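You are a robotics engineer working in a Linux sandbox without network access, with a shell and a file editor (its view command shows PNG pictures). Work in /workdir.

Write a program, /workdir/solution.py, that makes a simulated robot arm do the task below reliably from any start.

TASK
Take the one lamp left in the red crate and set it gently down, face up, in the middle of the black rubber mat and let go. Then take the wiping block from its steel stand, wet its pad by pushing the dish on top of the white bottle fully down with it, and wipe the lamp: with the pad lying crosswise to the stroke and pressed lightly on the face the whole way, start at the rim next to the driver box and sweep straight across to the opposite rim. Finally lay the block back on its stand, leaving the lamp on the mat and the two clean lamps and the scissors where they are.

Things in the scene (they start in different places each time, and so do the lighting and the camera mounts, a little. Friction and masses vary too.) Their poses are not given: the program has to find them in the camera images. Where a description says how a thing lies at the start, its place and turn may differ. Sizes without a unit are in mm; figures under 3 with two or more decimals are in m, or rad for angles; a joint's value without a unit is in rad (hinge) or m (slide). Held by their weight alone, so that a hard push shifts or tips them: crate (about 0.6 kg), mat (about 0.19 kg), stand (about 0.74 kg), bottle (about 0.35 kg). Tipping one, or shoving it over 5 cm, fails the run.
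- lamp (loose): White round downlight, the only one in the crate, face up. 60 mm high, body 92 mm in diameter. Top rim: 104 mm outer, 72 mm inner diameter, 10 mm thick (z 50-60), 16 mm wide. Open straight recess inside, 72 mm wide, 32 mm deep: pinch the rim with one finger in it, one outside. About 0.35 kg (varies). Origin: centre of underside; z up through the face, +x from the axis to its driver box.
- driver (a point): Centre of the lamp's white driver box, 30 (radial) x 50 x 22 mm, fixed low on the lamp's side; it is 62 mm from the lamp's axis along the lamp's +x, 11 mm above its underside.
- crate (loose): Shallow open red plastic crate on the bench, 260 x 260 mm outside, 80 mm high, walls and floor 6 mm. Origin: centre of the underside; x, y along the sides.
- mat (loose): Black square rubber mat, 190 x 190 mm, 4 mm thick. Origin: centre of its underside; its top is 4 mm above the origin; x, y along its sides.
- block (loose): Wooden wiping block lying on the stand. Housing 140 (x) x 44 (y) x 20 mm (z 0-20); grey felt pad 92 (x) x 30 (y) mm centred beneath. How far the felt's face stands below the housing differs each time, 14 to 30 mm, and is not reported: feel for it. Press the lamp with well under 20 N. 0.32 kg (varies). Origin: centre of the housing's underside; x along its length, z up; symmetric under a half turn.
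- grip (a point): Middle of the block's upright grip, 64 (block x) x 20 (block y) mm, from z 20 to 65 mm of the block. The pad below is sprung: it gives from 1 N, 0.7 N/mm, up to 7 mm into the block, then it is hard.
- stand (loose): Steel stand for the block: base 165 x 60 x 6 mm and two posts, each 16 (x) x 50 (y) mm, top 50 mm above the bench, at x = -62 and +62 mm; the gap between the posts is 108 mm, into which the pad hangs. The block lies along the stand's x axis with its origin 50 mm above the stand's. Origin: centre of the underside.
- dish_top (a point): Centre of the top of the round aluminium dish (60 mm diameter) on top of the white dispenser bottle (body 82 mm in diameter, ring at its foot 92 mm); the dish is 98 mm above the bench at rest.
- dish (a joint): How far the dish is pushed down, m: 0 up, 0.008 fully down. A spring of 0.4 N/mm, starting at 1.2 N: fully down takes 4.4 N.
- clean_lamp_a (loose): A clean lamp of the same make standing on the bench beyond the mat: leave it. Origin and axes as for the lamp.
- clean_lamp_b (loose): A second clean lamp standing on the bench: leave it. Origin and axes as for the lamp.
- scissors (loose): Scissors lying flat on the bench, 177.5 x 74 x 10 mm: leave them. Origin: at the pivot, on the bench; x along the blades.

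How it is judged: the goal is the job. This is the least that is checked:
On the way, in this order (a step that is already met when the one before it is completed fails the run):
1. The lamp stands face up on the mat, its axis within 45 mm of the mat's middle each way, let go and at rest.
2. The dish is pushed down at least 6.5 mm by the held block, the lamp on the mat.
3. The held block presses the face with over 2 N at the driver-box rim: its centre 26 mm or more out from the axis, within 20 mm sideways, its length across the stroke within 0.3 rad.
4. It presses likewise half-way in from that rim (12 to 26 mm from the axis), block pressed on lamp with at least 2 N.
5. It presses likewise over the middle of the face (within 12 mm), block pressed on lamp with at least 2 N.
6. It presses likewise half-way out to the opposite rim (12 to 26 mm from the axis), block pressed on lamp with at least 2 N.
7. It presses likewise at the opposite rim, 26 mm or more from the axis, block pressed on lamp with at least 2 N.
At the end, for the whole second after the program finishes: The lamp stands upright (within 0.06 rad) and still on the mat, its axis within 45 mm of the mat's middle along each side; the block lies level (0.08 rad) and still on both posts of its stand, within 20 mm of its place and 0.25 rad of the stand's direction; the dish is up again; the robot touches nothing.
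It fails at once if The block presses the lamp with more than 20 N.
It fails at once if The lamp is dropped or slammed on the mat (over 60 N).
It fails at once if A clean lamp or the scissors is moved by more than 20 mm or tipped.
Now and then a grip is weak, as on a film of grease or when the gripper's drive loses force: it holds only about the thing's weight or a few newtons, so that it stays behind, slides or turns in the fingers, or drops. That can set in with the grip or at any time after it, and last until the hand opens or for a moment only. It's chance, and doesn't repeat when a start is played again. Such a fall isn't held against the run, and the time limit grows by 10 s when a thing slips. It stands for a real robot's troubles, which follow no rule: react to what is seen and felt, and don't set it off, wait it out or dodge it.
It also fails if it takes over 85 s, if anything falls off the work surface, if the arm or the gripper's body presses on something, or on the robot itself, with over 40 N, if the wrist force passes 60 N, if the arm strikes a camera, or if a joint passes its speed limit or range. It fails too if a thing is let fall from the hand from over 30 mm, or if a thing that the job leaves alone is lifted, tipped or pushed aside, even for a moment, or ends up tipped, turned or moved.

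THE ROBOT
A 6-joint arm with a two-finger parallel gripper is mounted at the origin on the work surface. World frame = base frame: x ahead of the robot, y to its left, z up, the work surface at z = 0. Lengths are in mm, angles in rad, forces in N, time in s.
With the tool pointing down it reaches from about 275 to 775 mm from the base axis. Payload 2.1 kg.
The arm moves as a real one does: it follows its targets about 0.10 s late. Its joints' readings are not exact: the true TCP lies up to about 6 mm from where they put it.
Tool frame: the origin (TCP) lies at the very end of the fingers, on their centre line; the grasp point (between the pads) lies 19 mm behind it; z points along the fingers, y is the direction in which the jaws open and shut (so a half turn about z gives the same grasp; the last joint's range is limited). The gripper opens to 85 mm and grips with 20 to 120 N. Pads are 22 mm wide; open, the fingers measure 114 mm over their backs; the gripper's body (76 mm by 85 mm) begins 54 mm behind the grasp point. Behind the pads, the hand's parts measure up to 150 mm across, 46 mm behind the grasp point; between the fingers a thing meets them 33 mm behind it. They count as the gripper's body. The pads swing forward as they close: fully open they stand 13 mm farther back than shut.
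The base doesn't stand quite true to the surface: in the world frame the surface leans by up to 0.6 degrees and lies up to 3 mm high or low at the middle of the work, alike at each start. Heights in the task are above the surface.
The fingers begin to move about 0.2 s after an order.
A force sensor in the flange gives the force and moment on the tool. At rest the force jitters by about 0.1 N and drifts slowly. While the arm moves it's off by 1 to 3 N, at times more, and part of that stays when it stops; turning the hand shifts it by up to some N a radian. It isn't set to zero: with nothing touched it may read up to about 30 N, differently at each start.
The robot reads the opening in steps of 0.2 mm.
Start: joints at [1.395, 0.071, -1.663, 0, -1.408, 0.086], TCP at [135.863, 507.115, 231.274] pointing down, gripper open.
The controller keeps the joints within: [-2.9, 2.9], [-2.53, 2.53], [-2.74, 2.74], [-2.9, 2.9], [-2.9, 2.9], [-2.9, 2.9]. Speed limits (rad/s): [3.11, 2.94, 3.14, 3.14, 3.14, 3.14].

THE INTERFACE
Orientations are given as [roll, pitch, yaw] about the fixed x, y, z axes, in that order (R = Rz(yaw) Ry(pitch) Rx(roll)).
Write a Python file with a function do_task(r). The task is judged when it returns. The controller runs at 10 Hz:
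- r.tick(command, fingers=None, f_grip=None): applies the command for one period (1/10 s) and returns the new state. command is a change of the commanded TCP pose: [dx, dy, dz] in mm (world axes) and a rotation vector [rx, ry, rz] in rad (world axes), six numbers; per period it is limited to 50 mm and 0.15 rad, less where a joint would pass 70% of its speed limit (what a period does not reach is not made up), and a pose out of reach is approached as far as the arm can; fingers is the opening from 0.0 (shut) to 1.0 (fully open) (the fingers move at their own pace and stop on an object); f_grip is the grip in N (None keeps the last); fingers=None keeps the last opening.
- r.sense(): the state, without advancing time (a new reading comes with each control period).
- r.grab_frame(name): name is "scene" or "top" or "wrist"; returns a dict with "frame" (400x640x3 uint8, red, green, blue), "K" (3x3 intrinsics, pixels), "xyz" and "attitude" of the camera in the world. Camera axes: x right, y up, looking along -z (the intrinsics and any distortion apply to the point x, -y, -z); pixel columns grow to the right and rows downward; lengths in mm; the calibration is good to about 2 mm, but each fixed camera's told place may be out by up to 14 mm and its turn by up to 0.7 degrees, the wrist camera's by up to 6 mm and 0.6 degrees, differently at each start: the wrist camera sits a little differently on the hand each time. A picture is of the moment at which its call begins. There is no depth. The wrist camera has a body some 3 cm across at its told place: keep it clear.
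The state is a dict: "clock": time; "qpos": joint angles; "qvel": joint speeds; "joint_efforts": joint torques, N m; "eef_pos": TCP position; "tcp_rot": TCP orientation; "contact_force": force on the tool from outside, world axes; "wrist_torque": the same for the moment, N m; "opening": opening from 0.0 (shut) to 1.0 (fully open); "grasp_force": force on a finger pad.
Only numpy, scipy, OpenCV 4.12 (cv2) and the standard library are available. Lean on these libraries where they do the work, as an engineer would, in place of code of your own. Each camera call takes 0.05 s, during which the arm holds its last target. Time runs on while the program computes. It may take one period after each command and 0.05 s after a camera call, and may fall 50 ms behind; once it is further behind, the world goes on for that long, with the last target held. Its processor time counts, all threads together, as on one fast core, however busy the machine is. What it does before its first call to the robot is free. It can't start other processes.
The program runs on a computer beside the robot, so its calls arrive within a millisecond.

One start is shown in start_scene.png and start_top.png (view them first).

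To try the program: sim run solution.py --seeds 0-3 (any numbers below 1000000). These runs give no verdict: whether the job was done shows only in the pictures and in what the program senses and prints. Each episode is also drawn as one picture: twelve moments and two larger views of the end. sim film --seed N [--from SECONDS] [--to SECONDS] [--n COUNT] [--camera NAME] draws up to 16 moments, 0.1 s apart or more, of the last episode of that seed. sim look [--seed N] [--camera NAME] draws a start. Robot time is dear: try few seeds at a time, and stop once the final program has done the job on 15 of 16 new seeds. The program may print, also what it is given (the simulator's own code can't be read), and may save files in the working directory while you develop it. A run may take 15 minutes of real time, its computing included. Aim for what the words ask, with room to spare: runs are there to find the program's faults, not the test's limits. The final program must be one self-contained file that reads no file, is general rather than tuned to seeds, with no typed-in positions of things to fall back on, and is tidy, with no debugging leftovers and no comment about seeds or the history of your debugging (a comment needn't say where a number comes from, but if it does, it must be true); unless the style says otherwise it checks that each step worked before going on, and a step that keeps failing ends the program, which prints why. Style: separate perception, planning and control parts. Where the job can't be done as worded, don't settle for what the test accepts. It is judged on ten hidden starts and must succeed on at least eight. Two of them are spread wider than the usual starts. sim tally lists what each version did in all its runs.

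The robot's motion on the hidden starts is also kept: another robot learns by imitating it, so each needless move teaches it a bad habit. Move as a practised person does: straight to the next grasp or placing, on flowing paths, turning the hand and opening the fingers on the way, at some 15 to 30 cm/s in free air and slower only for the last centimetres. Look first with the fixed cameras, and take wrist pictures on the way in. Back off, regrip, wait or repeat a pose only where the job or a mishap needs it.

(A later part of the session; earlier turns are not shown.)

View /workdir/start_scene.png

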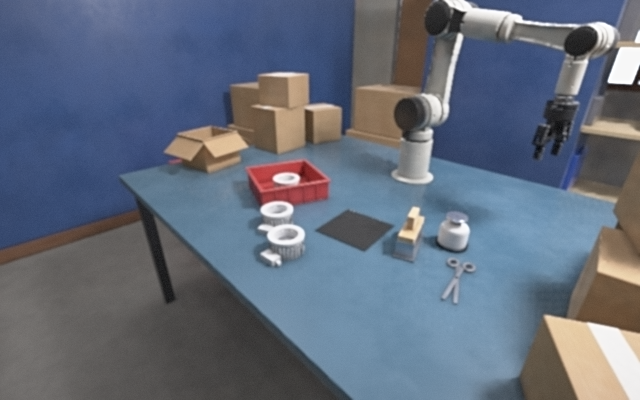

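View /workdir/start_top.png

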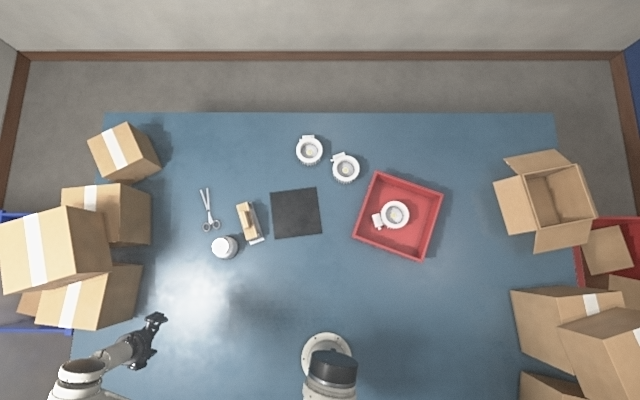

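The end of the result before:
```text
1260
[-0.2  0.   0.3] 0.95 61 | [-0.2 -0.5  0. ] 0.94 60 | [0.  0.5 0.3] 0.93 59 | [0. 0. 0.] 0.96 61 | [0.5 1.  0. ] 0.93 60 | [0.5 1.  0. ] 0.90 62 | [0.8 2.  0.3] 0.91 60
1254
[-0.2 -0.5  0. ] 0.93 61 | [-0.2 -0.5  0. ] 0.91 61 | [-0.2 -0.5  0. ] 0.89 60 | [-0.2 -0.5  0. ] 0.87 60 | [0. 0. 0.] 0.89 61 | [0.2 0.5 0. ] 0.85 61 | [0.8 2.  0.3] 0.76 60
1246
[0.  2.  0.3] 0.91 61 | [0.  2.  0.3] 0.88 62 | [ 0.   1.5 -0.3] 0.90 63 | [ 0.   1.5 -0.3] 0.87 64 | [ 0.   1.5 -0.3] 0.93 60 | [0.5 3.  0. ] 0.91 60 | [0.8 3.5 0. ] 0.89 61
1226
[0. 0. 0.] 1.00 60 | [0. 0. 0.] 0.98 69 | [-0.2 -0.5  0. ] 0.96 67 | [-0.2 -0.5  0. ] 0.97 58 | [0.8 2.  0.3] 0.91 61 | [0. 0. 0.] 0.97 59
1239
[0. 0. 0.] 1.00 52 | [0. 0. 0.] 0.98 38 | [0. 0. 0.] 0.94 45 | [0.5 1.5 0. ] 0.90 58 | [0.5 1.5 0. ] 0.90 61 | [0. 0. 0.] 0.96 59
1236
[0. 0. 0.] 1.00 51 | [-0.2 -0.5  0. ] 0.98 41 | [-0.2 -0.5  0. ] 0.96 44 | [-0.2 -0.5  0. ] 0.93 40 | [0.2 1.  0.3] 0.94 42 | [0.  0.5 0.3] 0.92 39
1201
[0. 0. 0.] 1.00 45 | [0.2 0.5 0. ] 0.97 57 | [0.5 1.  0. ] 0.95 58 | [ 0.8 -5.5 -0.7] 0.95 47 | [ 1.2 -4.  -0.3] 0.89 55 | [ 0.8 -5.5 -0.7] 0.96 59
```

```bash
cd /workdir; python3 - <<'E'
s=open('dev/a_head.py').read()
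s=s.replace('''class Slip(Exception):
    """The held thing is no longer where it was gripped."""''','''class Mishap(Exception):
    """A step went wrong in a way that is worth another try."""''')
s=s.replace('''def heading(''','''def turn_between(a, b):
    return Rotation.from_matrix(a[:3, :3].T @ b[:3, :3]).magnitude()


def levelled(pose):
    return make_pose(pose[:3, 3], yaw_of(pose))


def heading(''')
s=s.replace('''def make_pose(position, yaw=0.0):
    pose = np.eye(4)
    pose[:2, :2] = [[np.cos(yaw), -np.sin(yaw)], [np.sin(yaw), np.cos(yaw)]]
    pose[:3, 3] = position
    return pose


def pose_from_angles(position, angles):
    pose = make_pose(position)
''','''def make_pose(position, yaw=0.0):
    pose = np.eye(4)
    pose[:2, :2] = [[np.cos(yaw), -np.sin(yaw)], [np.sin(yaw), np.cos(yaw)]]
    pose[:3, 3] = position
    return pose


def raised(pose, height):
    return make_pose((0, 0, height)) @ pose


def pose_from_angles(position, angles):
    pose = make_pose(position)
''')
s=s.replace("from dataclasses import dataclass\n","from dataclasses import dataclass\nfrom itertools import product\n")
open('dev/a_head.py','w').write(s)

s=open('dev/b_perc.py').read()
s=s.replace("for product in (gx * gx, gy * gy, gx * gy))","for term in (gx * gx, gy * gy, gx * gy))").replace("cv2.transform(product, mean)","cv2.transform(term, mean)")
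s=s.replace("9 / (2 * blur) ** 2 * 2","4.5 / blur ** 2")
s=s.replace('''        self.low, self.high = np.minimum(low, high).astype(float), np.maximum(low, high)
''','''        self.low, self.high = np.minimum(low, high).astype(float), np.maximum(low, high)
        self.corners = np.array(list(product(*zip(self.low, self.high))))
''')
s=s.replace('''BLOCK = Shape([HOUSING.edges(5), GRIP.edges(5, bottom=False)], (HOUSING, GRIP))''','''BLOCK = Shape([HOUSING.edges(5), GRIP.edges(4)], (HOUSING, GRIP))''').replace("Box((-32, -GRIP_WIDTH / 2, 19)","Box((-GRIP_LENGTH / 2, -GRIP_WIDTH / 2, 20)").replace("(32, GRIP_WIDTH / 2, GRIP_TOP))","(GRIP_LENGTH / 2, GRIP_WIDTH / 2, GRIP_TOP))")
s=s.replace('''    """One picture with its camera; `occluders` are (pose, solids) standing in the way."""

    def __init__(self, image, intrinsics, pose, occluders=()):
        self.image, self.intrinsics, self.occluders = image, intrinsics, occluders
''','''    """One picture with its camera; `occluders` are (pose, solids) standing in the way."""

    def __init__(self, image, intrinsics, pose, occluders=(), tool=None):
        self.image, self.intrinsics, self.tool = image, intrinsics, tool
        self.occluders = list(occluders)
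''')
s=s.replace('''        view = View(image, self.intrinsics, tool @ self.mount, [(tool, hand_solids(gap))])
        view.tool = tool
        return view
''','''        return View(image, self.intrinsics, tool @ self.mount, [(tool, hand_solids(gap))], tool)
''')
s=s.replace('''    def sees(self''','''    def back_project(self, pixel, z):
        """The point at height z that is seen at a pixel."""
        ray = np.linalg.solve(self.matrix, [*pixel, 1.0])
        return self.eye + ray * (z - self.eye[2]) / ray[2]

    def sees(self''')
s=s.replace('''    ray = np.linalg.solve(view.matrix, [*(view.project(centre[None])[0] + shift), 1.0])
    return make_pose(view.eye + ray * (centre[2] - view.eye[2]) / ray[2] - centre) @ pose
''','''    moved = view.back_project(view.project(centre[None])[0] + shift, centre[2])
    return make_pose(moved - centre) @ pose
''')
a=s.index('@dataclass\nclass Thing')
s=s[:a]+'''def find_fallen_lamp(view, near, clean_lamps):
    """Pose of a lamp that lies face up, or leans, somewhere about `near`; None if there is none."""
    plan = Plan(near[:2] - 170, near[:2] + 170, 2.5)
    fits = []
    for z in (LAMP_HEIGHT + 4, LAMP_HEIGHT + 30):
        for cell in peak_cells(plan.rings(view, z, (RIM_OUTER, RIM_INNER)), 3, 12):
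            face = np.array([*plan.place(cell), z])
            if any(np.linalg.norm((face - other.position)[:2]) < 70 for other in clean_lamps):
                continue
            leans = [(0, 0, 0)] + [0.4 * heading(a) for a in np.arange(6) * np.pi / 3]
            for lean in leans:
                pose = pose_from_angles(face, lean) @ make_pose((0, 0, -LAMP_HEIGHT))
                fits.append(fit_pose(view, RIM, pose, (15, 15, 15, 0.2, 0.2, 1e-4), (10, 6, 3, 2)))
    pose, support = max(fits, key=lambda fit: fit[1] - 0.2 * tilt_of(fit[0]), default=(None, 0))
    return turn_to_driver(view, pose) if support > 0.62 else None


def wood_blob(view, near):
    """Mask of the block-sized patch of wood nearest to `near`, or None."""
    wood = cv2.morphologyEx(is_wood(view.image).astype(np.uint8), cv2.MORPH_OPEN, np.ones((3, 3)))
    count, labels, stats, centres = cv2.connectedComponentsWithStats(wood)
    patches = []
    for label in range(1, count):
        place = view.back_project(centres[label], STAND_TOP)
        size = ((place - view.eye) @ view.matrix[2]) / view.intrinsics[0, 0]
        if 1500 < stats[label, cv2.CC_STAT_AREA] * size ** 2 < 22000:
            patches.append((np.linalg.norm((place - near)[:2]), label))
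    return labels == min(patches)[1] if patches and min(patches)[0] < 260 else None


def block_silhouette(view, pose):
    mask = np.zeros(view.image.shape[:2], np.uint8)
    for box in BLOCK.solids:
        corners = view.project(transform(pose, box.corners)).clip(-2000, 2000)
        cv2.fillConvexPoly(mask, cv2.convexHull(np.int32(16 * corners)), 1, shift=4)
    return mask


def blob_moments(mask):
    """Centre, area and long direction of a mask, in pixels."""
    m = cv2.moments(mask.astype(np.uint8), binaryImage=True)
    area, angle = max(m["m00"], 1), np.arctan2(2 * m["mu11"], m["mu20"] - m["mu02"]) / 2
    return np.array([m["m10"], m["m01"]]) / area, area, heading(angle)[:2]


def find_fallen_block(view, blob):
    """Pose of the block, lying any way, that best explains a patch of wood; None if none does."""
    centre, area, direction = blob_moments(blob)
    middle = view.back_project(centre, STAND_TOP)
    along = view.back_project(centre + 10 * direction, STAND_TOP) - middle

    def overlap(pose):
        mask = block_silhouette(view, pose) > 0
        return np.count_nonzero(mask & blob) / np.count_nonzero(mask | blob)

    guesses = []
    for roll, pitch in product(np.radians(np.arange(-140, 141, 20)), (0, -0.3, 0.3, -0.65, 0.65)):
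        pose = (pose_from_angles(middle, (roll, pitch, np.arctan2(along[1], along[0])))
                @ make_pose((0, 0, -20)))
        for _ in range(2):
            at, size, lie = blob_moments(block_silhouette(view, pose))
            point = view.back_project(at, pose[2, 3])
            goal = view.eye + (view.back_project(centre, pose[2, 3]) - view.eye) * np.sqrt(size / area)
            twist = wrap(np.arctan2(*direction) - np.arctan2(*lie), np.pi)
            pose = make_pose(goal, twist) @ make_pose(-point) @ pose
        guesses.append((overlap(pose), pose))
    fits = []
    for _, pose in sorted(guesses, key=lambda guess: -guess[0])[:12]:
        pose, support = fit_pose(view, BLOCK, pose, (15, 15, 15, 0.3, 0.3, 0.3), (7, 5, 3, 3, 2))
        lowest = transform(pose, np.vstack([HOUSING.corners, GRIP.corners]))[:, 2].min()
        fits.append((overlap(pose) + 0.5 * support - max(0, -6 - lowest) / 50, pose))
    score, pose = max(fits, key=lambda fit: fit[0])
    return pose if score > 1.05 else None


class BlockTracker:
    """Follows the block in the fingers by its grain and outline, from a picture at the grip.

    The pads leave it three ways to shift: along its length, up or down, and in pitch.
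    """

    PIVOT = np.array([0.0, 0.0, 45.0])

    def __init__(self, view, grip):
        self.grip, self.shift = grip, np.zeros(3)
        faces = [np.mgrid[10:75:3.0, -25:26:1.5, 20:21], np.mgrid[32:33, -9:10:2.0, 21:65:1.5],
                 np.mgrid[10:32:3.0, -9:10:1.0, GRIP_TOP:GRIP_TOP + 1]]
        points = np.vstack([face.reshape(3, -1).T for face in faces])
        pose = view.tool @ np.linalg.inv(grip)
        points = points[view.sees(BLOCK, pose, points)]
        self.on_wood = (np.abs(points[:, 1]) < 19) & (points[:, 0] < 67)
        self.points = np.column_stack([points - self.PIVOT, np.ones(len(points))]).T
        pivot = pose @ make_pose(self.PIVOT)
        self.camera = view.matrix @ np.column_stack([pivot[:3, :3], pivot[:3, 3] - view.eye])
        self.sharp, self.blurred = (self.looks(self.features(view, blur), np.zeros((1, 3)))[0]
                                    for blur in (1.0, 2.5))

    @staticmethod
    def features(view, blur):
        light = np.log(view.image[..., 0].astype(np.float32) + 10)
        grain = cv2.GaussianBlur(light, (0, 0), blur) - cv2.GaussianBlur(light, (0, 0), 2.5 * blur)
        wood = cv2.GaussianBlur(is_wood(view.image).astype(np.float32), (0, 0), blur)
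        return cv2.merge([np.tanh(grain / 0.02), wood])

    def looks(self, features, shifts):
        """Per shift, the features under the block's surface points as a unit vector."""
        motions = np.tile(np.eye(4), (len(shifts), 1, 1))
        motions[:, :3, :3] = Rotation.from_euler("y", shifts[:, 2]).as_matrix()
        motions[:, [0, 2], 3] = shifts[:, :2]
        rays = (self.camera @ motions).astype(np.float32) @ self.points.astype(np.float32)
        seen = cv2.remap(features, rays[:, 0] / rays[:, 2], rays[:, 1] / rays[:, 2],
                         cv2.INTER_LINEAR)
        parts = [part - part.mean(1, keepdims=True)
                 for part in (seen[:, self.on_wood, 0], seen[:, :, 1])]
        return np.hstack([part / (np.linalg.norm(part, axis=1, keepdims=True) + 1e-6)
                          for part in parts]) / np.sqrt(2)

    def polish(self, features, shift):
        around = np.mgrid[-1:2, -1:2, -1:2].reshape(3, -1).T * [0.5, 1.0, 0.012]
        for size in (3, 2, 2, 2, 1, 1, 1, 0.5):
            scores = self.looks(features, shift + size * around) @ self.sharp
            shift = shift + size * around[scores.argmax()]
        return shift, scores.max()

    def update(self, view):
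        """The tool's present pose in the block's frame, or None if the block isn't recognised."""
        features = self.features(view, 1.0)
        shift, score = self.polish(features, self.shift)
        if score < 0.72:
            grid = np.mgrid[-8:9:4.0, -30:9:6.0, -0.54:0.55:0.06].reshape(3, -1).T
            scores = self.looks(self.features(view, 2.5), grid) @ self.blurred
            fits = [self.polish(features, grid[i]) for i in np.argsort(-scores)[:4]]
            shift, score = max(fits + [(shift, score)], key=lambda fit: fit[1])
        DBG("track", shift * [1, 1, 57], score)
        if score < 0.5:
            return None
        self.shift = shift
        motion = pose_from_angles(self.PIVOT + [shift[0], 0, shift[1]], (0, shift[2], 0))
        return make_pose(self.PIVOT) @ np.linalg.inv(motion) @ self.grip


class EdgeTracker:
    """Follows a thing in the fingers by its edges."""

    def __init__(self, shape, grip):
        self.shape, self.grip = shape, grip

    def update(self, view):
        """The tool's present pose in the thing's frame, or None if the thing isn't recognised."""
        fits = []
        for lean, slide in ((0, 0), (0, 12), (0.2, 4), (-0.2, 4), (0.45, 8), (-0.45, 8)):
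            pinch = pose_from_angles((0, 0, slide - 18), (lean, 0, 0)) @ make_pose((0, 0, 18))
            fits.append(fit_pose(view, self.shape, view.tool @ pinch @ np.linalg.inv(self.grip),
                                 ANY_WAY, (8, 5, 3, 2)))
            if fits[0][1] > 0.6:
                break
        pose, support = max(fits, key=lambda fit: fit[1])
        DBG("edge track", (np.linalg.inv(view.tool @ np.linalg.inv(self.grip)) @ pose)[:3, 3], tilt_of(pose) * 57, support)
        return np.linalg.inv(pose) @ view.tool if support > 0.5 else None


@dataclass(eq=False)
class Thing:
    name: str
    shape: Shape
    pose: np.ndarray
    seen_close: bool = False
    handled: bool = False

    @property
    def position(self):
        return self.pose[:3, 3]

    def share_in(self, view):
        """Share of the outline facing the camera that the view shows."""
        eye = transform(np.linalg.inv(self.pose), view.eye)
        facing = ~self.shape.hides(self.shape.points, eye)
        return view.sees(self.shape, self.pose).sum() / max(facing.sum(), 1)


class Scene:
    """Where the things are: first from the fixed cameras, then from the wrist camera."""

    def __init__(self, top, side):
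        crate = find_crate(top)
        lamp, bottle, clean_lamps = find_round_things(top, side, crate)
        self.crate, self.mat = Thing("crate", CRATE, crate), Thing("mat", MAT, find_mat(top))
        self.lamp, self.block = Thing("lamp", LAMP, lamp), Thing("block", BLOCK, find_block(top))
        self.bottle = Thing("bottle", BOTTLE, bottle)
        self.clean_lamps = [Thing("clean lamp", RIM, pose) for pose in clean_lamps]
        things = [self.crate, self.mat, self.lamp, self.block, self.bottle, *self.clean_lamps]
        self.surveyed = {thing: thing.pose for thing in things}
        self.offsets = {}
        self.rest = self.block.pose

    def refine(self, thing, view):
        """Fit a thing in a wrist picture; False if it isn't found about where it should be."""
        doubt = 10 if thing.seen_close else 20 if self.offsets else 36
        reach = int(doubt * view.intrinsics[0, 0] / np.linalg.norm(thing.position - view.eye))
        start = search_shift(view, thing.shape, thing.pose, reach + 2)
        pose, support = fit_pose(view, thing.shape, start,
                                 LEVEL if tilt_of(start) < 0.01 else ANY_WAY)
        DBG("look", thing.name, pose[:3, 3], (pose - thing.pose)[:3, 3], support, thing.share_in(view))
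        if support < 0.5:
            return False
        thing.pose, thing.seen_close = pose, True
        if not thing.handled:
            self.spread_offset(thing)
        return True

    def spread_offset(self, anchor):
        """Carry the top camera's error, as seen on `anchor`, over to things not yet seen close."""
        self.offsets[anchor] = (anchor.position - self.surveyed[anchor][:3, 3]) * [1, 1, 0]
        places = np.array([self.surveyed[thing][:3, 3] for thing in self.offsets])
        for thing, pose in self.surveyed.items():
            if not thing.seen_close:
                weights = 1 / (np.sum((places - pose[:3, 3]) ** 2, axis=1) + 50 ** 2)
                thing.pose = make_pose(np.average(list(self.offsets.values()), 0, weights)) @ pose
        if not self.block.handled:
            self.rest = self.block.pose

    def lamp_is_placed(self):
        offset = transform(np.linalg.inv(self.mat.pose), self.lamp.position)
        return np.abs(offset[:2]).max() < 22 and offset[2] < 14 and tilt_of(self.lamp.pose) < 0.05

    def block_is_at_rest(self):
        offset = np.linalg.inv(self.rest) @ self.block.pose
        return ((np.abs(offset[:3, 3]) < (9, 9, 7)).all() and tilt_of(offset) < 0.06
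                and abs(wrap(yaw_of(offset), np.pi)) < 0.12)


'''
open('dev/b_perc.py','w').write(s)
s=open('dev/a_head.py').read()
s=s.replace("STAND_TOP, GRIP_TOP, GRIP_WIDTH = 50.0, 65.0, 20.0","STAND_TOP, GRIP_TOP, GRIP_LENGTH, GRIP_WIDTH = 50.0, 65.0, 64.0, 20.0")
open('dev/a_head.py','w').write(s)

s=open('dev/c_plan.py').read()
s=s.replace("280.0, 200.0, 1.1","265.0, 180.0, 1.1")
a=s.index('def obstacles');b=s.index('def rim_grip')
s=s[:a]+'''def obstacles(scene, but):
    """(centre, radius, top) of what stands on the bench, without the thing `but`."""
    found = [(transform(scene.crate.pose, (x, y, 0)), 32.0, CRATE_HEIGHT)
             for x, y in product(np.linspace(-110, 110, 6), repeat=2) if max(abs(x), abs(y)) > 100]
    found += [(transform(scene.rest, (x, 0, 0)), 32.0, STAND_TOP) for x in (-52, 0, 52)]
    found.append((scene.bottle.position, 44.0, DISH_TOP))
    found += [(lamp.position, RIM_OUTER + 4, lamp.position[2] + LAMP_HEIGHT)
              for lamp in (scene.lamp, *scene.clean_lamps) if lamp is not but]
    if scene.block is not but:
        top = transform(scene.block.pose, np.vstack([HOUSING.corners, GRIP.corners]))[:, 2].max()
        found += [(transform(scene.block.pose, (x, 0, 30)), 35.0, top) for x in (-40, 0, 40)]
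    return found


def hand_points(gap):
    """Outermost points of the fingers, linkage, body and camera in the tool frame."""
    back = gap / 2 + FINGER_THICKNESS
    levels = ((11, back, 0), (11, back, -25), (14, back + 8, -45), (20, back + 18, -65),
              (38, 43, -73), (38, 43, -120))
    points = [(sx * x, sy * y, z) for x, y, z in levels for sx, sy in product((1, -1), repeat=2)]
    return np.array(points + [(100, 16, -130)], float)


def lamp_points():
    return np.vstack([circle(RIM_OUTER, z, 12)[:, :3] for z in (0, LAMP_HEIGHT)] + [DRIVER.corners])


def block_points(pad):
    return np.vstack([HOUSING.corners, GRIP.corners, Box((-46, -15, -pad), (46, 15, 0)).corners])


def intrusion(tool, gap, things):
    """How far the hand, at this pose, reaches into the room kept round the bench and things."""
    points = transform(tool, hand_points(gap) + [0, 0, -FINGER_SWING * (gap / FULL_OPENING) ** 2])
    depth = 4 - points[:, 2].min()
    for centre, radius, top in things:
        inside = radius + 6 - np.linalg.norm(points[:, :2] - centre[:2], axis=1)
        depth = max(depth, np.minimum(inside, top + 6 - points[:, 2]).max())
    return max(depth, 0.0)


def plan_flight(start, goal, load, things, rise, drop, slack, cruise=0.0):
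    """Lift, traverse and descent, overlapping as far as the obstacles allow.

    The hand keeps within `slack` of the upright through the start for the first `rise`
    and of that through the goal for the last `drop`, and traverses at `cruise` or higher.
    `load` are the points in the tool frame that must clear the `things`.
    """
    across = Stroke.at_speed((goal - start) * (1 - UP), TRAVEL_SPEED)
    times = np.linspace(0, across.duration, 60)
    path = start + across.progress(times)[:, None] * across.change
    as_mm = np.array([1, 1, 0, 60, 60, 60])
    free = ((np.linalg.norm((path - start) * as_mm, axis=1) > (slack if rise else 0))
            & (np.linalg.norm((path - goal) * as_mm, axis=1) > slack))
    if not free.any():
        return [across, Stroke.at_speed((goal - start) * UP, LIFT_SPEED, across.duration / 2)]
    times, path = times[free], path[free]
    points = load @ Rotation.from_euler("xyz", path[:, 3:]).as_matrix().transpose(0, 2, 1)
    floor = np.maximum(CLEARANCE - points[..., 2].min(1), min(start[2] + rise, goal[2] + drop))
    for centre, radius, top in things:
        near = np.linalg.norm(path[:, None, :2] + points[..., :2] - centre[:2], axis=2) < radius + 26
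        floor = np.maximum(floor, np.where(near, top + CLEARANCE - points[..., 2], 0).max(1))
    floor[-1] = max(floor[-1], goal[2] + drop)
    if rise:
        floor[0] = max(floor[0], start[2] + rise)
    cruise = max(cruise, floor.max() + 4)
    if cruise < start[2]:
        lift = Stroke((cruise - start[2]) * UP, 0.0, across.duration)
    else:
        lift = Stroke.at_speed((cruise - start[2]) * UP, LIFT_SPEED)
        while (start[2] + lift.progress(times + across.start) * lift.change[2] < floor).any():
            across.start += PERIOD / 2
    sink = Stroke.at_speed((goal[2] - cruise) * UP, LIFT_SPEED, max(across.end, lift.end))
    while True:
        sooner = Stroke(sink.change, sink.start - PERIOD / 2, sink.duration)
        height = start[2] + sum(s.progress(times + across.start) * s.change[2]
                                for s in (lift, sooner))
        if (height < floor).any() or sooner.end < max(across.end, lift.end) or sooner.start < 0:
            return [lift, across, sink]
        sink = sooner


'''+s[b:]
a=s.index('def choose_rim_grip');b=s.index('def choose_lamp_turn')
s=s[:a]+'''def choose_rim_grip(scene, next_yaw):
    """Pinch the rim near the driver box, where the outer finger has room."""
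    lamp, things = scene.lamp.pose, obstacles(scene, scene.lamp)
    things = [thing for thing in things if thing[2] != CRATE_HEIGHT]
    to_crate = np.linalg.inv(scene.crate.pose) @ lamp
    finger_back = RIM_MIDDLE + APPROACH_GAP / 2 + FINGER_THICKNESS

    def cost(angle, turn):
        tool = lamp @ rim_grip(angle, turn)
        finger = transform(to_crate, finger_back * heading(angle) + [0, 0, RIM_GRIP_HEIGHT])
        room = abs((CRATE_SIDE - CRATE_WALL) / 2 - np.abs(finger[:2]).max())
        return (1.5 * abs(angle) + 0.5 * max(0.0, 28 - room) + wrist_cost(tool, next_yaw)
                + 0.5 * intrusion(tool, APPROACH_GAP, things))

    options = product(np.radians(np.arange(-180, 180, 20)), (np.pi / 2, -np.pi / 2))
    return rim_grip(*min(options, key=lambda option: cost(*option)))


def pinches_ends(grip):
    return abs(grip[0, 1]) > 0.7


def choose_block_grip(scene, yaw):
    """Pinch the grip's sides, or, when the block has toppled, its ends from a slant."""
    block, turns = scene.block.pose, (0, np.pi)
    if tilt_of(block) < 0.6:
        return min((make_pose((0, 0, BLOCK_GRIP_HEIGHT), turn) @ POINT_DOWN for turn in turns),
                   key=lambda grip: wrist_cost(block @ grip, yaw))
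    things = obstacles(scene, scene.block)

    def cost(grip):
        slants = [tilt_of(pose @ grip @ POINT_DOWN) for pose in (block, np.eye(4))]
        return (3 * max(slants) + 0.5 * intrusion(block @ grip, FULL_OPENING, things)
                + 0.3 * wrist_cost(block @ grip, yaw))

    return min((pose_from_angles((0, 0, 46), (roll, 0, 0)) @ make_pose((0, 0, -16), turn + np.pi / 2)
                @ POINT_DOWN for roll in np.radians(np.arange(-65, 66, 10)) for turn in turns), key=cost)


def choose_rest(scene, grip, yaw):
    """The block's pose on its stand, whichever way round is the lesser turn."""
    return min((scene.rest @ make_pose((0, 0, 0), turn) for turn in (0, np.pi)),
               key=lambda pose: wrist_cost(pose @ grip, yaw))


'''+s[b:]
s=s.replace("def target_for(tool):","def tool_at(target):\n    return pose_from_angles(target[:3], target[3:])\n\n\ndef target_for(tool):")
open('dev/c_plan.py','w').write(s)

s=open('dev/d_ctrl.py').read()
s=s.replace("CRASH_FORCE = 28.0\nEMPTY_GAP = 7.0","BUMP_FORCE, EMPTY_GAP = 14.0, 6.0")
s=s.replace('''        self.fingers, self.grip_force, self.holding = 1.0, None, False
        self.lifts = [self.state["contact_force"][2]]
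''','''        self.fingers, self.grip_force = 1.0, None
        self.held_gap, self.wary, self.weak_ticks = None, False, 0
        self.forces = [self.state["contact_force"]]
''')
s=s.replace('''    @property
    def to_go''','''    @property
    def lift(self):
        return self.state["contact_force"][2]

    @property
    def to_go''')
s=s.replace('''    def free_lift(self, ticks=15):
        """The upward force that has been read lately: the zero for what is felt next."""
        return np.median(self.lifts[-ticks:])
''','''    def usual_force(self):
        """The force that has been read lately: the zero for what is felt next."""
        return np.median(self.forces[-15:], axis=0)
''')
a=s.index('        self.lifts.append')
s=s[:a]+'''        self.forces.append(self.state["contact_force"])
        self.watch_grip()

    def watch_grip(self):
        """A lost thing is always reported; a failing grip once, while the arm is wary."""
        if self.held_gap is None:
            return
        weak = self.state["grasp_force"] < self.grip_force / 4
        self.weak_ticks = self.weak_ticks + 1 if weak else 0
        if self.gap < EMPTY_GAP:
            self.held_gap = None
            raise Mishap("it left the fingers")
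        if self.wary and (self.weak_ticks > 3 or abs(self.gap - self.held_gap) > 2.5):
            self.wary = False
            raise Mishap("the grip gave way")

    def glide(self):
        """One period through what should be free air."""
        self.step()
        if self.time > self.left_contact and np.linalg.norm(self.forces[-1] - self.usual_force()) > BUMP_FORCE:
            self.strokes = []
            self.play([Stroke(2 * (target_for(self.tool) - self.target), 0.0, PERIOD)])
            self.step()
            raise Mishap("the hand ran into something")

    def finish(self, but=0.0):
        """Play the strokes until only `but` seconds of them are left."""
        while self.time_to_go > but + 1e-6:
            self.glide()

    def brake(self):
        """Replace the strokes by a quick stop."""
        ahead = sum(((s.progress(self.time + PERIOD) - s.progress(self.time)) * s.change
                     for s in self.strokes), np.zeros(6))
        self.strokes = []
        self.play([Stroke(0.45 * ahead, 0.0, PERIOD), Stroke(0.15 * ahead, PERIOD, PERIOD)])

    def set_gap(self, gap):
        self.fingers = gap / FULL_OPENING

    def close(self, force, width):
        """Shut the fingers as the last stroke ends, on something about `width` wide."""
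        self.finish(but=PERIOD)
        self.fingers, self.grip_force = 0.0, force
        for tick in range(12):
            before = self.gap
            self.step()
            if tick > 2 and (self.state["grasp_force"] > force / 2 or before - self.gap < 0.3):
                break
        self.left_contact = self.time + 4 * PERIOD
        if abs(self.gap - width) > 6:
            raise Mishap(f"the fingers shut to {self.gap:.0f} mm instead of {width:.0f}")
        self.held_gap, self.wary, self.weak_ticks = self.gap, True, 0

    def release(self, gap):
        self.held_gap, before = None, self.gap
        self.set_gap(gap)
        for _ in range(10):
            self.step()
            if self.gap > min(before + 8, gap - 2):
                return
        raise Failure("the fingers don't open")

    def touch_down(self, travel, speed, force):
        """Creep on from the running descent until `force` is felt; False if it never is."""
        self.wary = False
        zero, lowest = self.usual_force()[2], (self.target + self.to_go)[2] - travel
        while self.target[2] > lowest:
            slow = self.time_to_go < 2.5 * PERIOD
            self.step(sink=speed if slow else 0.0)
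            if self.lift - zero > (force if slow else force + 4):
                ease = np.clip(self.height - self.target[2] - 0.8, 0, 20)
                self.strokes = []
                self.play([Stroke(ease * UP, 0.0, PERIOD)])
                return True
        return False

    def press_home(self, travel):
        """Push down through springs to their hard stop, slowing as the force grows.

        Returns how far the springs gave before the stop, or 0 if there was none.
        """
        self.finish(but=3 * PERIOD)
        zero, lowest = self.usual_force()[2], (self.target + self.to_go)[2] - travel
        force, untouched = 0.0, self.height
        while force < 7.5 and self.target[2] > lowest:
            self.step(sink=np.interp(force, (1.2, 3.0, 5.0), (32.0, 20.0, 8.0)))
            force = self.lift - zero
            if force < 1.6:
                untouched = self.height
        self.strokes, self.left_contact = [], self.time + 4 * PERIOD
        return untouched - self.height if force >= 7.5 else 0.0

    def press_lightly(self, force, travel):
        """Sink until the pad's spring carries `force`; returns the force zero, or None."""
        self.finish(but=2 * PERIOD)
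        lowest = (self.target + self.to_go)[2] - travel
        readings, levels = [self.usual_force()[2]] * 3, []
        while len(levels) < 3:
            if self.target[2] < lowest:
                return None
            self.step(sink=10.0 if len(levels) < 2 else 5.0)
            felt = self.lift - np.median(readings)
            if felt > 7:
                levels = [self.height + 3] * 3
            elif felt > 1.1:
                levels.append(self.height - (force - felt) / PAD_STIFFNESS)
            else:
                levels = []
                readings += [] if self.strokes else [self.lift]
        self.strokes = []
        self.play([Stroke((np.mean(levels) - self.target[2]) * UP, 0.0, 2 * PERIOD)])
        self.finish()
        return np.median(readings)

    def sweep(self, change, speed, force, zero):
        """A level stroke that keeps the pad's force; returns the forces felt on the way."""
        self.step()
        self.play([Stroke.at_speed(change, speed)])
        felt = [self.lift - zero]
        while self.strokes:
            error = force - np.mean(felt[-3:])
            self.step(sink=-20.0 if felt[-1] > 9 else np.clip(1.5 * error, -4, 4))
            felt.append(self.lift - zero)
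        return np.array(felt)


'''
s=s.replace("self.time, self.strokes = 0.0, []","self.time, self.strokes, self.left_contact = 0.0, [], 0.0")
open('dev/d_ctrl.py','w').write(s)
E
cat > dev/e_task.py <<'E'
# --------------------------------------------------------------------------------------
# Task
# --------------------------------------------------------------------------------------

GRIP_FORCE, WIPE_FORCE, WIPE_SPEED = 80.0, 4.3, 65.0
ATTEMPTS = 5
SEARCH_HEIGHT = 200.0


class Job:
    def __init__(self, robot):
        self.eyes = Eyes(robot)
        self.scene = Scene(self.eyes.fixed("top"), self.eyes.fixed("scene"))
        self.arm = Arm(robot)
        self.held, self.grip, self.tracker = None, None, None
        self.slipped = False
        self.pad = PAD_LONGEST
        self.wet = self.wiped = False

    def run(self):
        scene = self.scene
        self.persist(self.move_lamp, scene.lamp, "the lamp is on the mat")
        self.persist(self.use_block, scene.block, "the block is back on its stand")
        if not scene.lamp_is_placed():
            self.persist(self.move_lamp, scene.lamp, "the lamp is on the mat again")

    def persist(self, step, thing, outcome):
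        """Run a step; after a mishap, get hold of the situation and run it again."""
        trouble = None
        for _ in range(ATTEMPTS):
            try:
                if trouble:
                    self.recover(thing)
                step()
                return self.say(outcome)
            except Mishap as mishap:
                trouble = f"{thing.name}: {mishap}"
                self.say(trouble)
                self.arm.brake()
        raise Failure(f"gave up after {ATTEMPTS} tries; {trouble}")

    def say(self, text):
        print(f"{self.arm.state['clock']:5.1f} s  {text}")

    # Looking

    def picture(self):
        return self.eyes.wrist(self.arm.gap)

    def in_view(self, thing, share):
        return thing.share_in(self.eyes.wrist_at(self.arm.tool, self.arm.gap)) > share

    def check_hold(self, background=None):
        """See whether the held thing has shifted in the fingers, and refine what is behind it."""
        view = self.picture()
        grip = self.tracker.update(view)
        if grip is None:
            slide, turn = np.inf, np.inf
        else:
            slide = np.linalg.norm((grip - self.grip)[:3, 3])
            turn = turn_between(grip, self.grip)
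        if slide > 5 or turn > 0.07:
            self.slipped = True
            self.grip = self.grip if grip is None else grip
            if self.arm.wary:
                self.arm.wary = False
                raise Mishap("it slipped in the fingers")
        view.occluders.append((view.tool @ np.linalg.inv(self.grip), self.held.shape.solids))
        if background and background.share_in(view) > 0.35:
            self.scene.refine(background, view)

    # Moving

    def load(self):
        """Points of the hand and of what it holds, in the tool frame."""
        hand = hand_points(max(self.arm.gap, self.arm.fingers * FULL_OPENING))
        if self.held is None:
            return hand
        points = lamp_points() if self.held is self.scene.lamp else block_points(self.pad)
        return np.vstack([hand, transform(np.linalg.inv(self.grip), points)])

    def fly(self, tool, rise, drop, slack=6.0, cruise=0.0):
        if not NEAREST_REACH < np.linalg.norm(tool[:2, 3]) < FARTHEST_REACH:
            raise Failure("the next pose is out of the arm's reach")
        arm = self.arm
        arm.play(plan_flight(arm.target + arm.to_go, target_for(tool), self.load(),
                             obstacles(self.scene, self.held), rise, drop, slack, cruise))

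    def reach_for(self, thing, grip, rise, glance):
        """Fly to a grip, correcting it from wrist pictures; `glance` looks out on the way."""
        arm, sighted = self.arm, False
        self.fly(thing.pose @ grip, rise, 55.0, 10.0, (thing.pose @ grip)[2, 3] + 85)
        while True:
            arm.glide()
            sideways = np.linalg.norm(arm.to_go[:2])
            if sideways < 30 and arm.to_go[2] > -78 and (arm.height > arm.target[2] or not arm.strokes):
                break
            if glance and glance():
                glance = None
            elif not sighted and sideways < 180 and self.in_view(thing, 0.7):
                sighted = self.scene.refine(thing, self.picture())
            else:
                continue
            arm.steer_to(target_for(thing.pose @ grip))
        if not self.scene.refine(thing, self.picture()) and not sighted:
            raise Mishap("it isn't where it was seen")
        goal = target_for(thing.pose @ grip)
        if np.linalg.norm((goal - arm.target - arm.to_go)[:2]) > 8:
            arm.brake()
            self.fly(thing.pose @ grip, 0.0, 30.0)
        else:
            arm.steer_to(goal)

    def reach_aslant(self, thing, grip):
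        """Come up to a leaning thing along the fingers, with a look from close by."""
        self.fly(thing.pose @ grip @ make_pose((0, 0, -65)), 0.0, 20.0)
        self.arm.finish()
        self.scene.refine(thing, self.picture())
        for depth, speed in ((-35, LIFT_SPEED), (0, 45.0)):
            goal = target_for(thing.pose @ grip @ make_pose((0, 0, depth)))
            self.arm.finish(but=2 * PERIOD)
            self.arm.play([Stroke.at_speed(goal - self.arm.target - self.arm.to_go, speed)])

    def take(self, thing, grip, width, rise=0.0, glance=None):
        arm = self.arm
        arm.set_gap(min(FULL_OPENING, max(APPROACH_GAP, width + 25)))
        if tilt_of(thing.pose) < 0.08:
            self.reach_for(thing, grip, rise, glance)
        else:
            self.reach_aslant(thing, grip)
        arm.close(GRIP_FORCE, width)
        self.held, thing.handled, self.slipped = thing, True, False
        self.grip = np.linalg.inv(thing.pose) @ tool_at(arm.target)
        if thing is self.scene.block and not pinches_ends(grip):
            self.tracker = BlockTracker(self.picture(), self.grip)
        else:
            self.tracker = EdgeTracker(thing.shape, self.grip)

    def carry(self, place, rise, drop, slack=6.0, leaving=None, nearing=None):
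        """Fly the held thing towards `place()`, the tool's goal, watching it in the fingers.

        `leaving` and `nearing` are things to refine in the first and the second picture.
        """
        arm, clear = self.arm, self.arm.height + 0.6 * rise
        self.fly(place(), rise, drop, slack)
        while arm.height < clear and arm.time_to_go > 1.2:
            arm.glide()
        if rise:
            self.check_hold(leaving)
        arm.finish(but=0.9)
        self.check_hold(nearing)
        arm.steer_to(target_for(place()))

    def let_go(self, touched):
        if not touched:
            raise Mishap("nothing was felt under it")
        self.held.pose = levelled(self.arm.tool @ np.linalg.inv(self.grip))
        self.held = None
        self.arm.release(min(FULL_OPENING, max(APPROACH_GAP, self.arm.gap + 25)))

    # The lamp

    def block_yaw(self):
        bearing = np.arctan2(self.scene.rest[1, 3], self.scene.rest[0, 3])
        return bearing + wrap(yaw_of(self.scene.rest) - bearing, np.pi)

    def move_lamp(self):
        scene = self.scene
        lamp, mat = scene.lamp, scene.mat
        if lamp.handled and scene.lamp_is_placed():
            return
        self.take(lamp, choose_rim_grip(scene, self.block_yaw()), RIM_OUTER - RIM_INNER,
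                  glance=lambda: mat.seen_close or (self.in_view(mat, 0.6)
                                                    and scene.refine(mat, self.picture())))
        in_crate = np.abs(transform(np.linalg.inv(scene.crate.pose), lamp.position)[:2]).max() < 100
        self.lamp_base = MAT_TOP
        if tilt_of(lamp.pose) < 0.01 and in_crate:
            self.lamp_base = lamp.position[2] - CRATE_WALL + MAT_TOP
        self.set_lamp_down(CRATE_HEIGHT if in_crate else 25.0)

    def set_lamp_down(self, rise, spot=None):
        """Set the held lamp down in the middle of the mat, or else at `spot`."""
        scene, arm = self.scene, self.arm
        grip = self.tracker.grip
        yaw = choose_lamp_turn(scene.mat.position, grip, self.block_yaw(), arm.target[5])

        def place():
            tool = (make_pose((*scene.mat.position[:2], self.lamp_base), yaw)
                    if spot is None else spot) @ grip
            sag = (tool @ np.linalg.inv(grip))[2, 3] - transform(
                tool @ np.linalg.inv(self.grip), lamp_points())[:, 2].min()
            return raised(tool, sag + (12.0 if self.slipped else 4.0))

        self.carry(place, rise, 15.0, 10.0, nearing=scene.mat)
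        self.let_go(arm.touch_down(70, 12.0, 7.0) if self.slipped else arm.touch_down(16, 6.0, 2.6))
        if self.slipped:
            self.search(scene.lamp)
            if not scene.lamp_is_placed() and spot is None:
                raise Mishap("it came down off the middle of the mat")

    # The block

    def use_block(self):
        scene = self.scene
        while not (self.wiped and scene.block_is_at_rest()):
            grip = choose_block_grip(scene, self.arm.target[5])
            self.take(scene.block, grip, GRIP_LENGTH if pinches_ends(grip) else GRIP_WIDTH,
                      rise=32.0 if self.arm.height < LAMP_HEIGHT + 10 else 0.0,
                      glance=None if scene.block.handled else self.glance_at_lamp)
            rise = PAD_LONGEST + 6
            if not pinches_ends(grip):
                if not self.wet:
                    self.wet_pad(rise)
                    rise = DISH_TRAVEL + PAD_TRAVEL + 7
                if not self.wiped:
                    self.wipe(rise)
                    rise = PAD_TRAVEL + 6
            self.lay_block_down(rise)
            if self.wiped and not scene.block_is_at_rest():
                raise Mishap("it lies askew on its stand")

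    def glance_at_lamp(self):
        """On the way up from the lamp, see that it stands where it was put."""
        scene = self.scene
        if self.arm.height < LAMP_HEIGHT + 25:
            return False
        if self.in_view(scene.lamp, 0.3) and not (scene.refine(scene.lamp, self.picture())
                                                  and scene.lamp_is_placed()):
            self.arm.brake()
            self.search(scene.lamp)
            self.persist(self.move_lamp, scene.lamp, "the lamp is on the mat")
            raise Mishap("the lamp had to be seen to first")
        return True

    def wet_pad(self, rise):
        arm, bottle = self.arm, self.scene.bottle
        yaw = yaw_of(arm.tool @ np.linalg.inv(self.grip))
        above = [0, 0, DISH_TOP + self.pad + 7]
        self.carry(lambda: make_pose(bottle.position + above, yaw) @ self.grip, rise, 4.0)
        give = arm.press_home(PAD_LONGEST - PAD_SHORTEST + DISH_TRAVEL + PAD_TRAVEL + 20)
        underside = (arm.tool @ np.linalg.inv(self.grip))[2, 3] - bottle.position[2]
        pad = underside - (DISH_TOP - DISH_TRAVEL - PAD_TRAVEL)
        if give < DISH_TRAVEL + 1 or not PAD_SHORTEST - 9 < pad < PAD_LONGEST + 9:
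            raise Mishap("the dish wasn't felt to go down")
        self.wet, self.pad = True, pad
        self.say(f"the dish is pushed home: it and the pad gave {give:.0f} mm; "
                 f"the pad stands out {pad:.0f} mm")

    def wipe(self, rise):
        arm, lamp = self.arm, self.scene.lamp
        turn = choose_wipe_turn(lamp.pose, self.grip, arm.target[5])
        start = make_pose((WIPE_START, 0, LAMP_HEIGHT + self.pad + 7), turn)
        self.carry(lambda: lamp.pose @ start @ self.grip, rise, 8.0, nearing=lamp)
        zero = arm.press_lightly(WIPE_FORCE, 24)
        if zero is None:
            raise Mishap("the lamp wasn't felt under the pad")
        DBG("squeeze", (lamp.pose @ start @ self.grip)[2, 3] - 7 - arm.height)
        stroke = (WIPE_END - WIPE_START) * heading(yaw_of(lamp.pose))
        felt = arm.sweep(np.r_[stroke, 0, 0, 0], WIPE_SPEED, WIPE_FORCE, zero)
        steady = np.convolve(felt, np.ones(3) / 3, "valid")
        if steady.min() < 2.4:
            raise Mishap("the pad lost its pressure during the stroke")
        self.wiped = True
        self.say(f"the lamp is wiped with {steady.min():.1f} to {steady.max():.1f} N")

    def lay_block_down(self, rise):
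        arm, scene = self.arm, self.scene
        rest = choose_rest(scene, self.grip, arm.target[5])
        unsure = tilt_of(scene.block.pose) > 0.01 or not scene.block_is_at_rest()
        arm.wary = False
        self.carry(lambda: raised(rest, 10.0 if self.slipped or unsure else 3.5) @ self.grip,
                   rise, self.pad + 6, 3.0, leaving=scene.lamp)
        self.let_go(arm.touch_down(36, 7.0, 2.6))
        if self.slipped or unsure:
            return self.search(scene.block)
        arm.play([Stroke.at_speed(65 * UP, LIFT_SPEED)])
        arm.finish()
        if not scene.refine(scene.block, self.picture()):
            self.search(scene.block)

    # Mishaps

    def recover(self, thing):
        """Put down what is still held, and find out how the thing now lies."""
        arm, scene = self.arm, self.scene
        arm.wary, arm.left_contact = False, arm.time + 6 * PERIOD
        while arm.strokes:
            arm.step()
        if arm.held_gap is None:
            if self.held:
                self.held.pose, self.held = levelled(arm.tool @ np.linalg.inv(self.grip)), None
            arm.release(max(APPROACH_GAP, arm.fingers * FULL_OPENING, min(arm.gap + 20, FULL_OPENING)))
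            return self.search(thing)
        self.slipped = True
        self.check_hold()
        moved = np.linalg.norm((arm.tool - thing.pose @ self.tracker.grip)[:2, 3])
        if thing is scene.block:
            self.lay_block_down(0.0 if moved < 3 else 20.0)
        elif moved < 25 and tilt_of(thing.pose) < 0.01:
            self.set_lamp_down(0.0, thing.pose)
        else:
            self.set_lamp_down(15.0)

    def search(self, thing):
        """Rise over where the thing was last known and find it with the wrist camera."""
        arm, scene = self.arm, self.scene
        near, yaw = thing.position.copy(), arm.target[5]
        for aside in (55.0, 55.0, -45.0, 150.0):
            spot = near[:2] - aside * heading(yaw)[:2]
            radius = np.linalg.norm(spot)
            spot *= np.clip(radius, NEAREST_REACH + 20, FARTHEST_REACH - 60) / radius
            self.fly(make_pose((*spot, SEARCH_HEIGHT), yaw) @ POINT_DOWN,
                     min(50.0, max(0.0, SEARCH_HEIGHT - 10 - arm.target[2])), 0.0)
            arm.finish()
            arm.step()
            view = self.picture()
            if thing is scene.lamp:
                pose = find_fallen_lamp(view, near, scene.clean_lamps)
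            else:
                blob = wood_blob(view, near)
                pose = None if blob is None else find_fallen_block(view, blob)
                if blob is not None:
                    near = view.back_project(blob_moments(blob)[0], STAND_TOP)
            if pose is not None:
                thing.pose = levelled(pose) if tilt_of(pose) < 0.08 else pose
                thing.seen_close, near = True, pose[:3, 3]
                DBG("found", pose[:3, 3], tilt_of(pose) * 57, thing.share_in(view))
                if thing.share_in(view) > 0.85:
                    return scene.refine(thing, view)
        if pose is None:
            raise Failure(f"the {thing.name} can't be found lying so that it can be taken up")


def do_task(r):
    try:
        Job(r).run()
    except Failure as failure:
        print(f"Stopped: {failure}")
E
cat > dev/rec.py <<'E'

import pickle,time as _t
_main=do_task
FAULTS=None
def DBG(*a): print('     %.1f'%_R.last['clock'],*[np.round(x,1) if isinstance(x,np.ndarray) else '%.2f'%x if isinstance(x,float) else x for x in a])
class _Rec:
    def __init__(s,r): s.r=r;s.ticks=[];s.shots=[];s.marks=[];s.last=None;s.n=0;s.k=0;s.prev=1;s.fault=None
    def tick(s,c,fingers=None,f_grip=None):
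        if fingers==0 and s.prev!=0: s.n+=1;s.k=0
        s.prev=fingers;s.k+=1;f=fingers
        if s.fault and fingers==0 and s.n==s.fault[0] and s.fault[1]<=s.k<s.fault[1]+s.fault[2]:
            if s.k==s.fault[1]: s.g=s.last['opening']+s.fault[3]/85;DBG('INJECT',s.fault)
            f=s.g
        st=s.r.tick(c,f,f_grip);s.ticks.append((np.array(c),fingers,st));s.last=st;return st
    def sense(s): s.last=s.r.sense();return s.last
    def grab_frame(s,n):
        f=s.r.grab_frame(n);s.shots.append((n,f,s.last));return f
def do_task(r):
    global _R
    R=_R=_Rec(r)
    if FAULTS:
        g=np.random.default_rng();n,lo,hi=FAULTS;R.fault=(n,int(g.integers(lo,hi)),int(g.choice([2,3,3,4])),float(g.choice([1.5,2.5,4])))
    try: _main(R)
    finally:
        f='/workdir/data/r_%d.pkl'%(_t.time()*1000);print(f)
        pickle.dump(dict(ticks=R.ticks,shots=R.shots,marks=R.marks),open(f,'wb'))
E
cat > dev/mk.sh <<'E'
cat dev/a_head.py dev/b_perc.py dev/c_plan.py dev/d_ctrl.py dev/e_task.py > dev/full.py; grep -v '^ *DBG(' dev/full.py > solution.py; cat dev/full.py dev/rec.py > dev/x.py
sed 's/^FAULTS=None/FAULTS=(1,8,28)/' dev/x.py > dev/xl.py;sed 's/^FAULTS=None/FAULTS=(2,7,85)/' dev/x.py > dev/xb.py
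E
sh dev/mk.sh; mv data/r_* data/old; sim run dev/x.py --seeds 7-10
```

```text
seed 7: ran (23.25 s)
  peaks (forces smoothed over 0.04 s; joint_speed as a share of its limit): {'wrist_N': 14.45, 'joint_speed': 0.27}
  printed:
         0.7 look mat [423.  117.8   7. ] [4.5 8.2 7. ] 0.95 0.61
         3.3 look lamp [ 420.8 -343.3    9. ] [-4.5 -8.   3. ] 0.93 0.71
         3.8 look lamp [ 419.7 -343.1    7.8] [-1.1  0.2 -1.2] 0.96 1.00
         5.4 edge track [ 1.4  1.2 -0.9] 0.68 0.90
         6.8 edge track [ 1.4  1.4 -0.8] 0.96 0.81
         6.8 look mat [419.4 108.8   4.8] [-3.6 -9.  -2.2] 0.88 0.52
      8.7 s  the lamp is on the mat
         9.3 look lamp [418.8 109.4   4.6] [-0.9  0.6 -1.5] 0.87 0.69
         9.4 look block [375.8 334.1  48.5] [ 1.9  3.6 -1.5] 0.66 0.92
         9.9 look block [376.3 334.   50.3] [ 0.4 -0.1  1.8] 0.68 0.88
         11.2 track [0. 0. 0.] 0.99
         11.6 track [0.2 0.5 0. ] 0.98
     13.5 s  the dish is pushed home: it and the pad gave 16 mm; the pad stands out 26 mm
         13.9 track [0. 0. 0.] 0.98
         14.3 track [0.2 0.5 0. ] 0.96
         16.6 squeeze 5.33
     18.4 s  the lamp is wiped with 3.7 to 5.0 N
         18.7 track [0.8 2.  0.3] 0.93
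         18.7 look lamp [417.4 109.    2.9] [-1.4 -0.4 -1.6] 0.70 0.49
         19.6 track [0.5 1.5 0.3] 0.97
         21.9 look block [378.1 334.   50.8] [ 1.3 -0.2 -0.7] 0.69 0.80
     21.9 s  the block is back on its stand
    /workdir/data/r_1799217505402.pkl
seed 8: ran (29.07 s, 0.07 s of it while the program computed)
  peaks (forces smoothed over 0.04 s; joint_speed as a share of its limit): {'wrist_N': 14.62, 'joint_speed': 0.35}
  printed:
         0.9 look mat [463.7  53.7   6.9] [3.  8.9 6.9] 0.98 0.60
         3.0 look lamp [ 458.2 -254.9   10.5] [-3.3 -4.7  4.5] 0.81 0.71
         3.4 look lamp [ 457.9 -255.5    8. ] [-0.3 -0.6 -2.5] 0.80 0.64
      4.9 s  lamp: it left the fingers
         6.6 found [ 454.6 -259.4    6.9] 3.03 1.00
         6.6 look lamp [ 454.9 -256.7    6.7] [ 0.3  2.7 -0.2] 0.93 1.00
         6.8 look lamp [ 455.  -256.6    6.2] [ 0.1  0.2 -0.6] 0.96 1.00
         7.1 look lamp [ 455.5 -255.6    6.5] [0.5 1.  0.3] 0.88 1.00
         8.8 edge track [ 0.9  2.1 -0.4] 1.42 0.71
         9.7 edge track [-2.5  2.8 -3. ] 3.89 0.64
      9.7 s  lamp: it slipped in the fingers
         9.9 edge track [ 0.8  2.4 -2. ] 1.43 0.69
         9.9 edge track [ 1.8  2.4 -6.8] 2.31 0.78
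         10.3 edge track [ 1.3  1.3 -6.8] 1.37 0.72
         10.3 look mat [460.9  48.   -1.2] [-2.9 -5.7 -8. ] 0.97 0.73
         14.1 found [461.9  45.8   5.6] 3.24 1.00
         14.1 look lamp [459.2  47.3   4.7] [-2.6  1.5 -0.9] 0.79 1.00
     14.1 s  the lamp is on the mat
         14.3 look lamp [459.2  47.3   4.6] [-0.  0. -0.] 0.81 1.00
         14.7 look block [390.3 281.   46.1] [-1.7  3.5 -3.9] 0.65 1.00
         15.3 look block [390.4 281.6  46.9] [0.1 0.6 0.8] 0.61 0.86
         16.9 track [-0.2 -0.5  0. ] 0.99
         17.4 track [-0.2 -0.5  0. ] 0.97
     19.4 s  the dish is pushed home: it and the pad gave 16 mm; the pad stands out 18 mm
         19.8 track [-0.2 -0.5  0.3] 0.94
         20.2 track [0.  0.  0.3] 0.93
         22.4 squeeze 5.51
     24.2 s  the lamp is wiped with 3.9 to 4.4 N
         24.5 track [0.5 1.5 0.7] 0.85
         24.5 look lamp [459.6  47.7   5.6] [0.4 0.4 1. ] 0.70 0.50
         25.4 track [0.  0.  0.3] 0.93
         27.7 look block [390.7 281.4  47.2] [-0.3 -0.3 -0.7] 0.69 0.81
     27.7 s  the block is back on its stand
    /workdir/data/r_1799217576147.pkl
seed 9: stopped at 14.52 s: the program stopped with an error, or used up its computing time (14.52 s, 0.07 s of it while the program computed)
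  peaks (forces smoothed over 0.04 s; joint_speed as a share of its limit): {'wrist_N': 27.27, 'joint_speed': 0.25}
  printed:
    Traceback (most recent call last):
      File "/workdir/dev/x.py", line 1479, in do_task
        try: _main(R)
             ~~~~~^^^
      File "/workdir/dev/x.py", line 1454, in do_task
        Job(r).run()
        ~~~~~~~~~~^^
      File "/workdir/dev/x.py", line 1141, in run
        self.persist(self.use_block, scene.block, "the block is back on its stand")
        ~~~~~~~~~~~~^^^^^^^^^^^^^^^^^^^^^^^^^^^^^^^^^^^^^^^^^^^^^^^^^^^^^^^^^^^^^^^
      File "/workdir/dev/x.py", line 1152, in persist
        step()
        ~~~~^^
      File "/workdir/dev/x.py", line 1325, in use_block
        self.take(scene.block, grip, GRIP_LENGTH if pinches_ends(grip) else GRIP_WIDTH,
        ~~~~~~~~~^^^^^^^^^^^^^^^^^^^^^^^^^^^^^^^^^^^^^^^^^^^^^^^^^^^^^^^^^^^^^^^^^^^^^^
      File "/workdir/dev/x.py", line 1253, in take
        self.tracker = BlockTracker(self.picture(), self.grip)
                       ~~~~~~~~~~~~^^^^^^^^^^^^^^^^^^^^^^^^^^^
      File "/workdir/dev/x.py", line 583, in __init__
        self.sharp, self.blurred = (self.looks(self.features(view, blur), np.zeros((1, 3)))[0]
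        ^^^^^^^^^^^^^^^^^^^^^^^^
      File "/workdir/dev/x.py", line 583, in <genexpr>
        self.sharp, self.blurred = (self.looks(self.features(view, blur), np.zeros((1, 3)))[0]
                                    ~~~~~~~~~~^^^^^^^^^^^^^^^^^^^^^^^^^^^^^^^^^^^^^^^^^^^^^
      File "/workdir/dev/x.py", line 599, in looks
        seen = cv2.remap(features, rays[:, 0] / rays[:, 2], rays[:, 1] / rays[:, 2],
    cv2.error: OpenCV(4.12.0) /io/opencv/modules/imgproc/src/imgwarp.cpp:1703: error: (-215:Assertion failed) !_map1.empty() in function 'remap'
    
         1.4 look mat [495.2  69.1   2. ] [-8.7 -6.8  2. ] 1.00 0.60
         3.6 look lamp [ 618.6 -299.3   11.2] [-3.1 -1.1  5.2] 0.95 0.78
         3.9 look lamp [ 618.2 -299.2   10.7] [-0.4  0.1 -0.5] 0.87 1.00
         5.5 edge track [ 0.7 -2.1 -1.7] 0.67 0.76
         6.5 edge track [ 0.9 -1.4 -4.7] 1.75 0.72
      8.2 s  the lamp is on the mat
         8.7 look lamp [495.1  67.8   7.4] [-0.3 -1.1 -2.3] 0.73 0.61
         9.2 look block [669.4 223.9  49.4] [-4.4  2.3 -0.6] 0.73 0.79
         9.7 look block [667.2 221.7  46.6] [-2.2 -2.3 -2.8] 0.63 0.98
         11.2 track [  2.2 -33.5  -0.7] 0.87
     11.2 s  block: it slipped in the fingers
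     11.3 s  block: it left the fingers
         12.9 found [667.7 227.9  52. ] 0.64 1.00
         12.9 look block [667.6 228.1  51.8] [-0.1  0.1 -0.2] 0.78 1.00
         13.2 look block [667.6 228.1  51.8] [0.  0.1 0. ] 0.81 1.00
         13.5 look block [667.5 228.   50. ] [-0.1 -0.1 -1.7] 0.68 1.00
    /workdir/data/r_1799217557432.pkl
seed 10: ran (26.25 s, 0.05 s of it while the program computed)
  peaks (forces smoothed over 0.04 s; joint_speed as a share of its limit): {'wrist_N': 13.72, 'joint_speed': 0.38}
  printed:
         1.6 look mat [479.2  14.    3. ] [ 3.4 -1.4  3. ] 1.00 0.61
         3.6 look lamp [ 577.4 -277.7    9.5] [-0.8 -4.   3.5] 0.83 0.64
         5.2 edge track [ 1.1  1.1 -1.9] 0.55 0.79
         6.1 edge track [ 2.   1.8 -6.9] 1.41 0.85
      6.1 s  lamp: it slipped in the fingers
         6.3 edge track [ 2.   2.3 -6.9] 1.68 0.87
         6.3 edge track [ 2.   2.3 -6.9] 1.70 0.87
         6.8 edge track [ 2.   2.2 -6.9] 1.75 0.87
         6.8 look mat [477.1  10.    0. ] [-2.1 -4.1 -2.9] 0.97 0.76
         10.6 found [474.1  11.3   4.8] 0.43 1.00
         10.6 look lamp [474.2  10.9   5. ] [ 0.1 -0.4  0.2] 0.92 1.00
     10.6 s  the lamp is on the mat
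         10.8 look lamp [474.2  10.9   5.1] [ 0.  -0.   0.1] 0.90 1.00
         11.6 look block [401.9 334.6  47.6] [-3.6  4.  -2.4] 0.83 1.00
         12.2 look block [403.  333.9  46.6] [ 1.1 -0.7 -1. ] 0.71 0.90
         13.5 track [0. 0. 0.] 0.98
         13.8 track [0.  0.5 0.3] 0.96
     15.9 s  the dish is pushed home: it and the pad gave 19 mm; the pad stands out 19 mm
         16.3 track [0.  0.5 0.7] 0.94
         16.9 track [0.  0.5 0.3] 0.93
         19.2 squeeze 5.36
     21.0 s  the lamp is wiped with 3.8 to 4.5 N
         21.3 track [0.8 2.  0.3] 0.89
         21.3 look lamp [473.6  11.2   4.2] [-0.6  0.3 -0.9] 0.82 0.50
         22.4 track [0.  0.5 0.3] 0.93
         24.9 look block [403.  334.3  47.6] [-0.5  0.2 -0.4] 0.78 0.82
     24.9 s  the block is back on its stand
    /workdir/data/r_1799217518403.pkl
seed 7 drawn, picture: /workdir/pics/film_23_7.png
seed 8 drawn, picture: /workdir/pics/film_23_8.png
seed 9 drawn, picture: /workdir/pics/film_23_9.png
seed 10 drawn, picture: /workdir/pics/film_23_10.png
4 run
```

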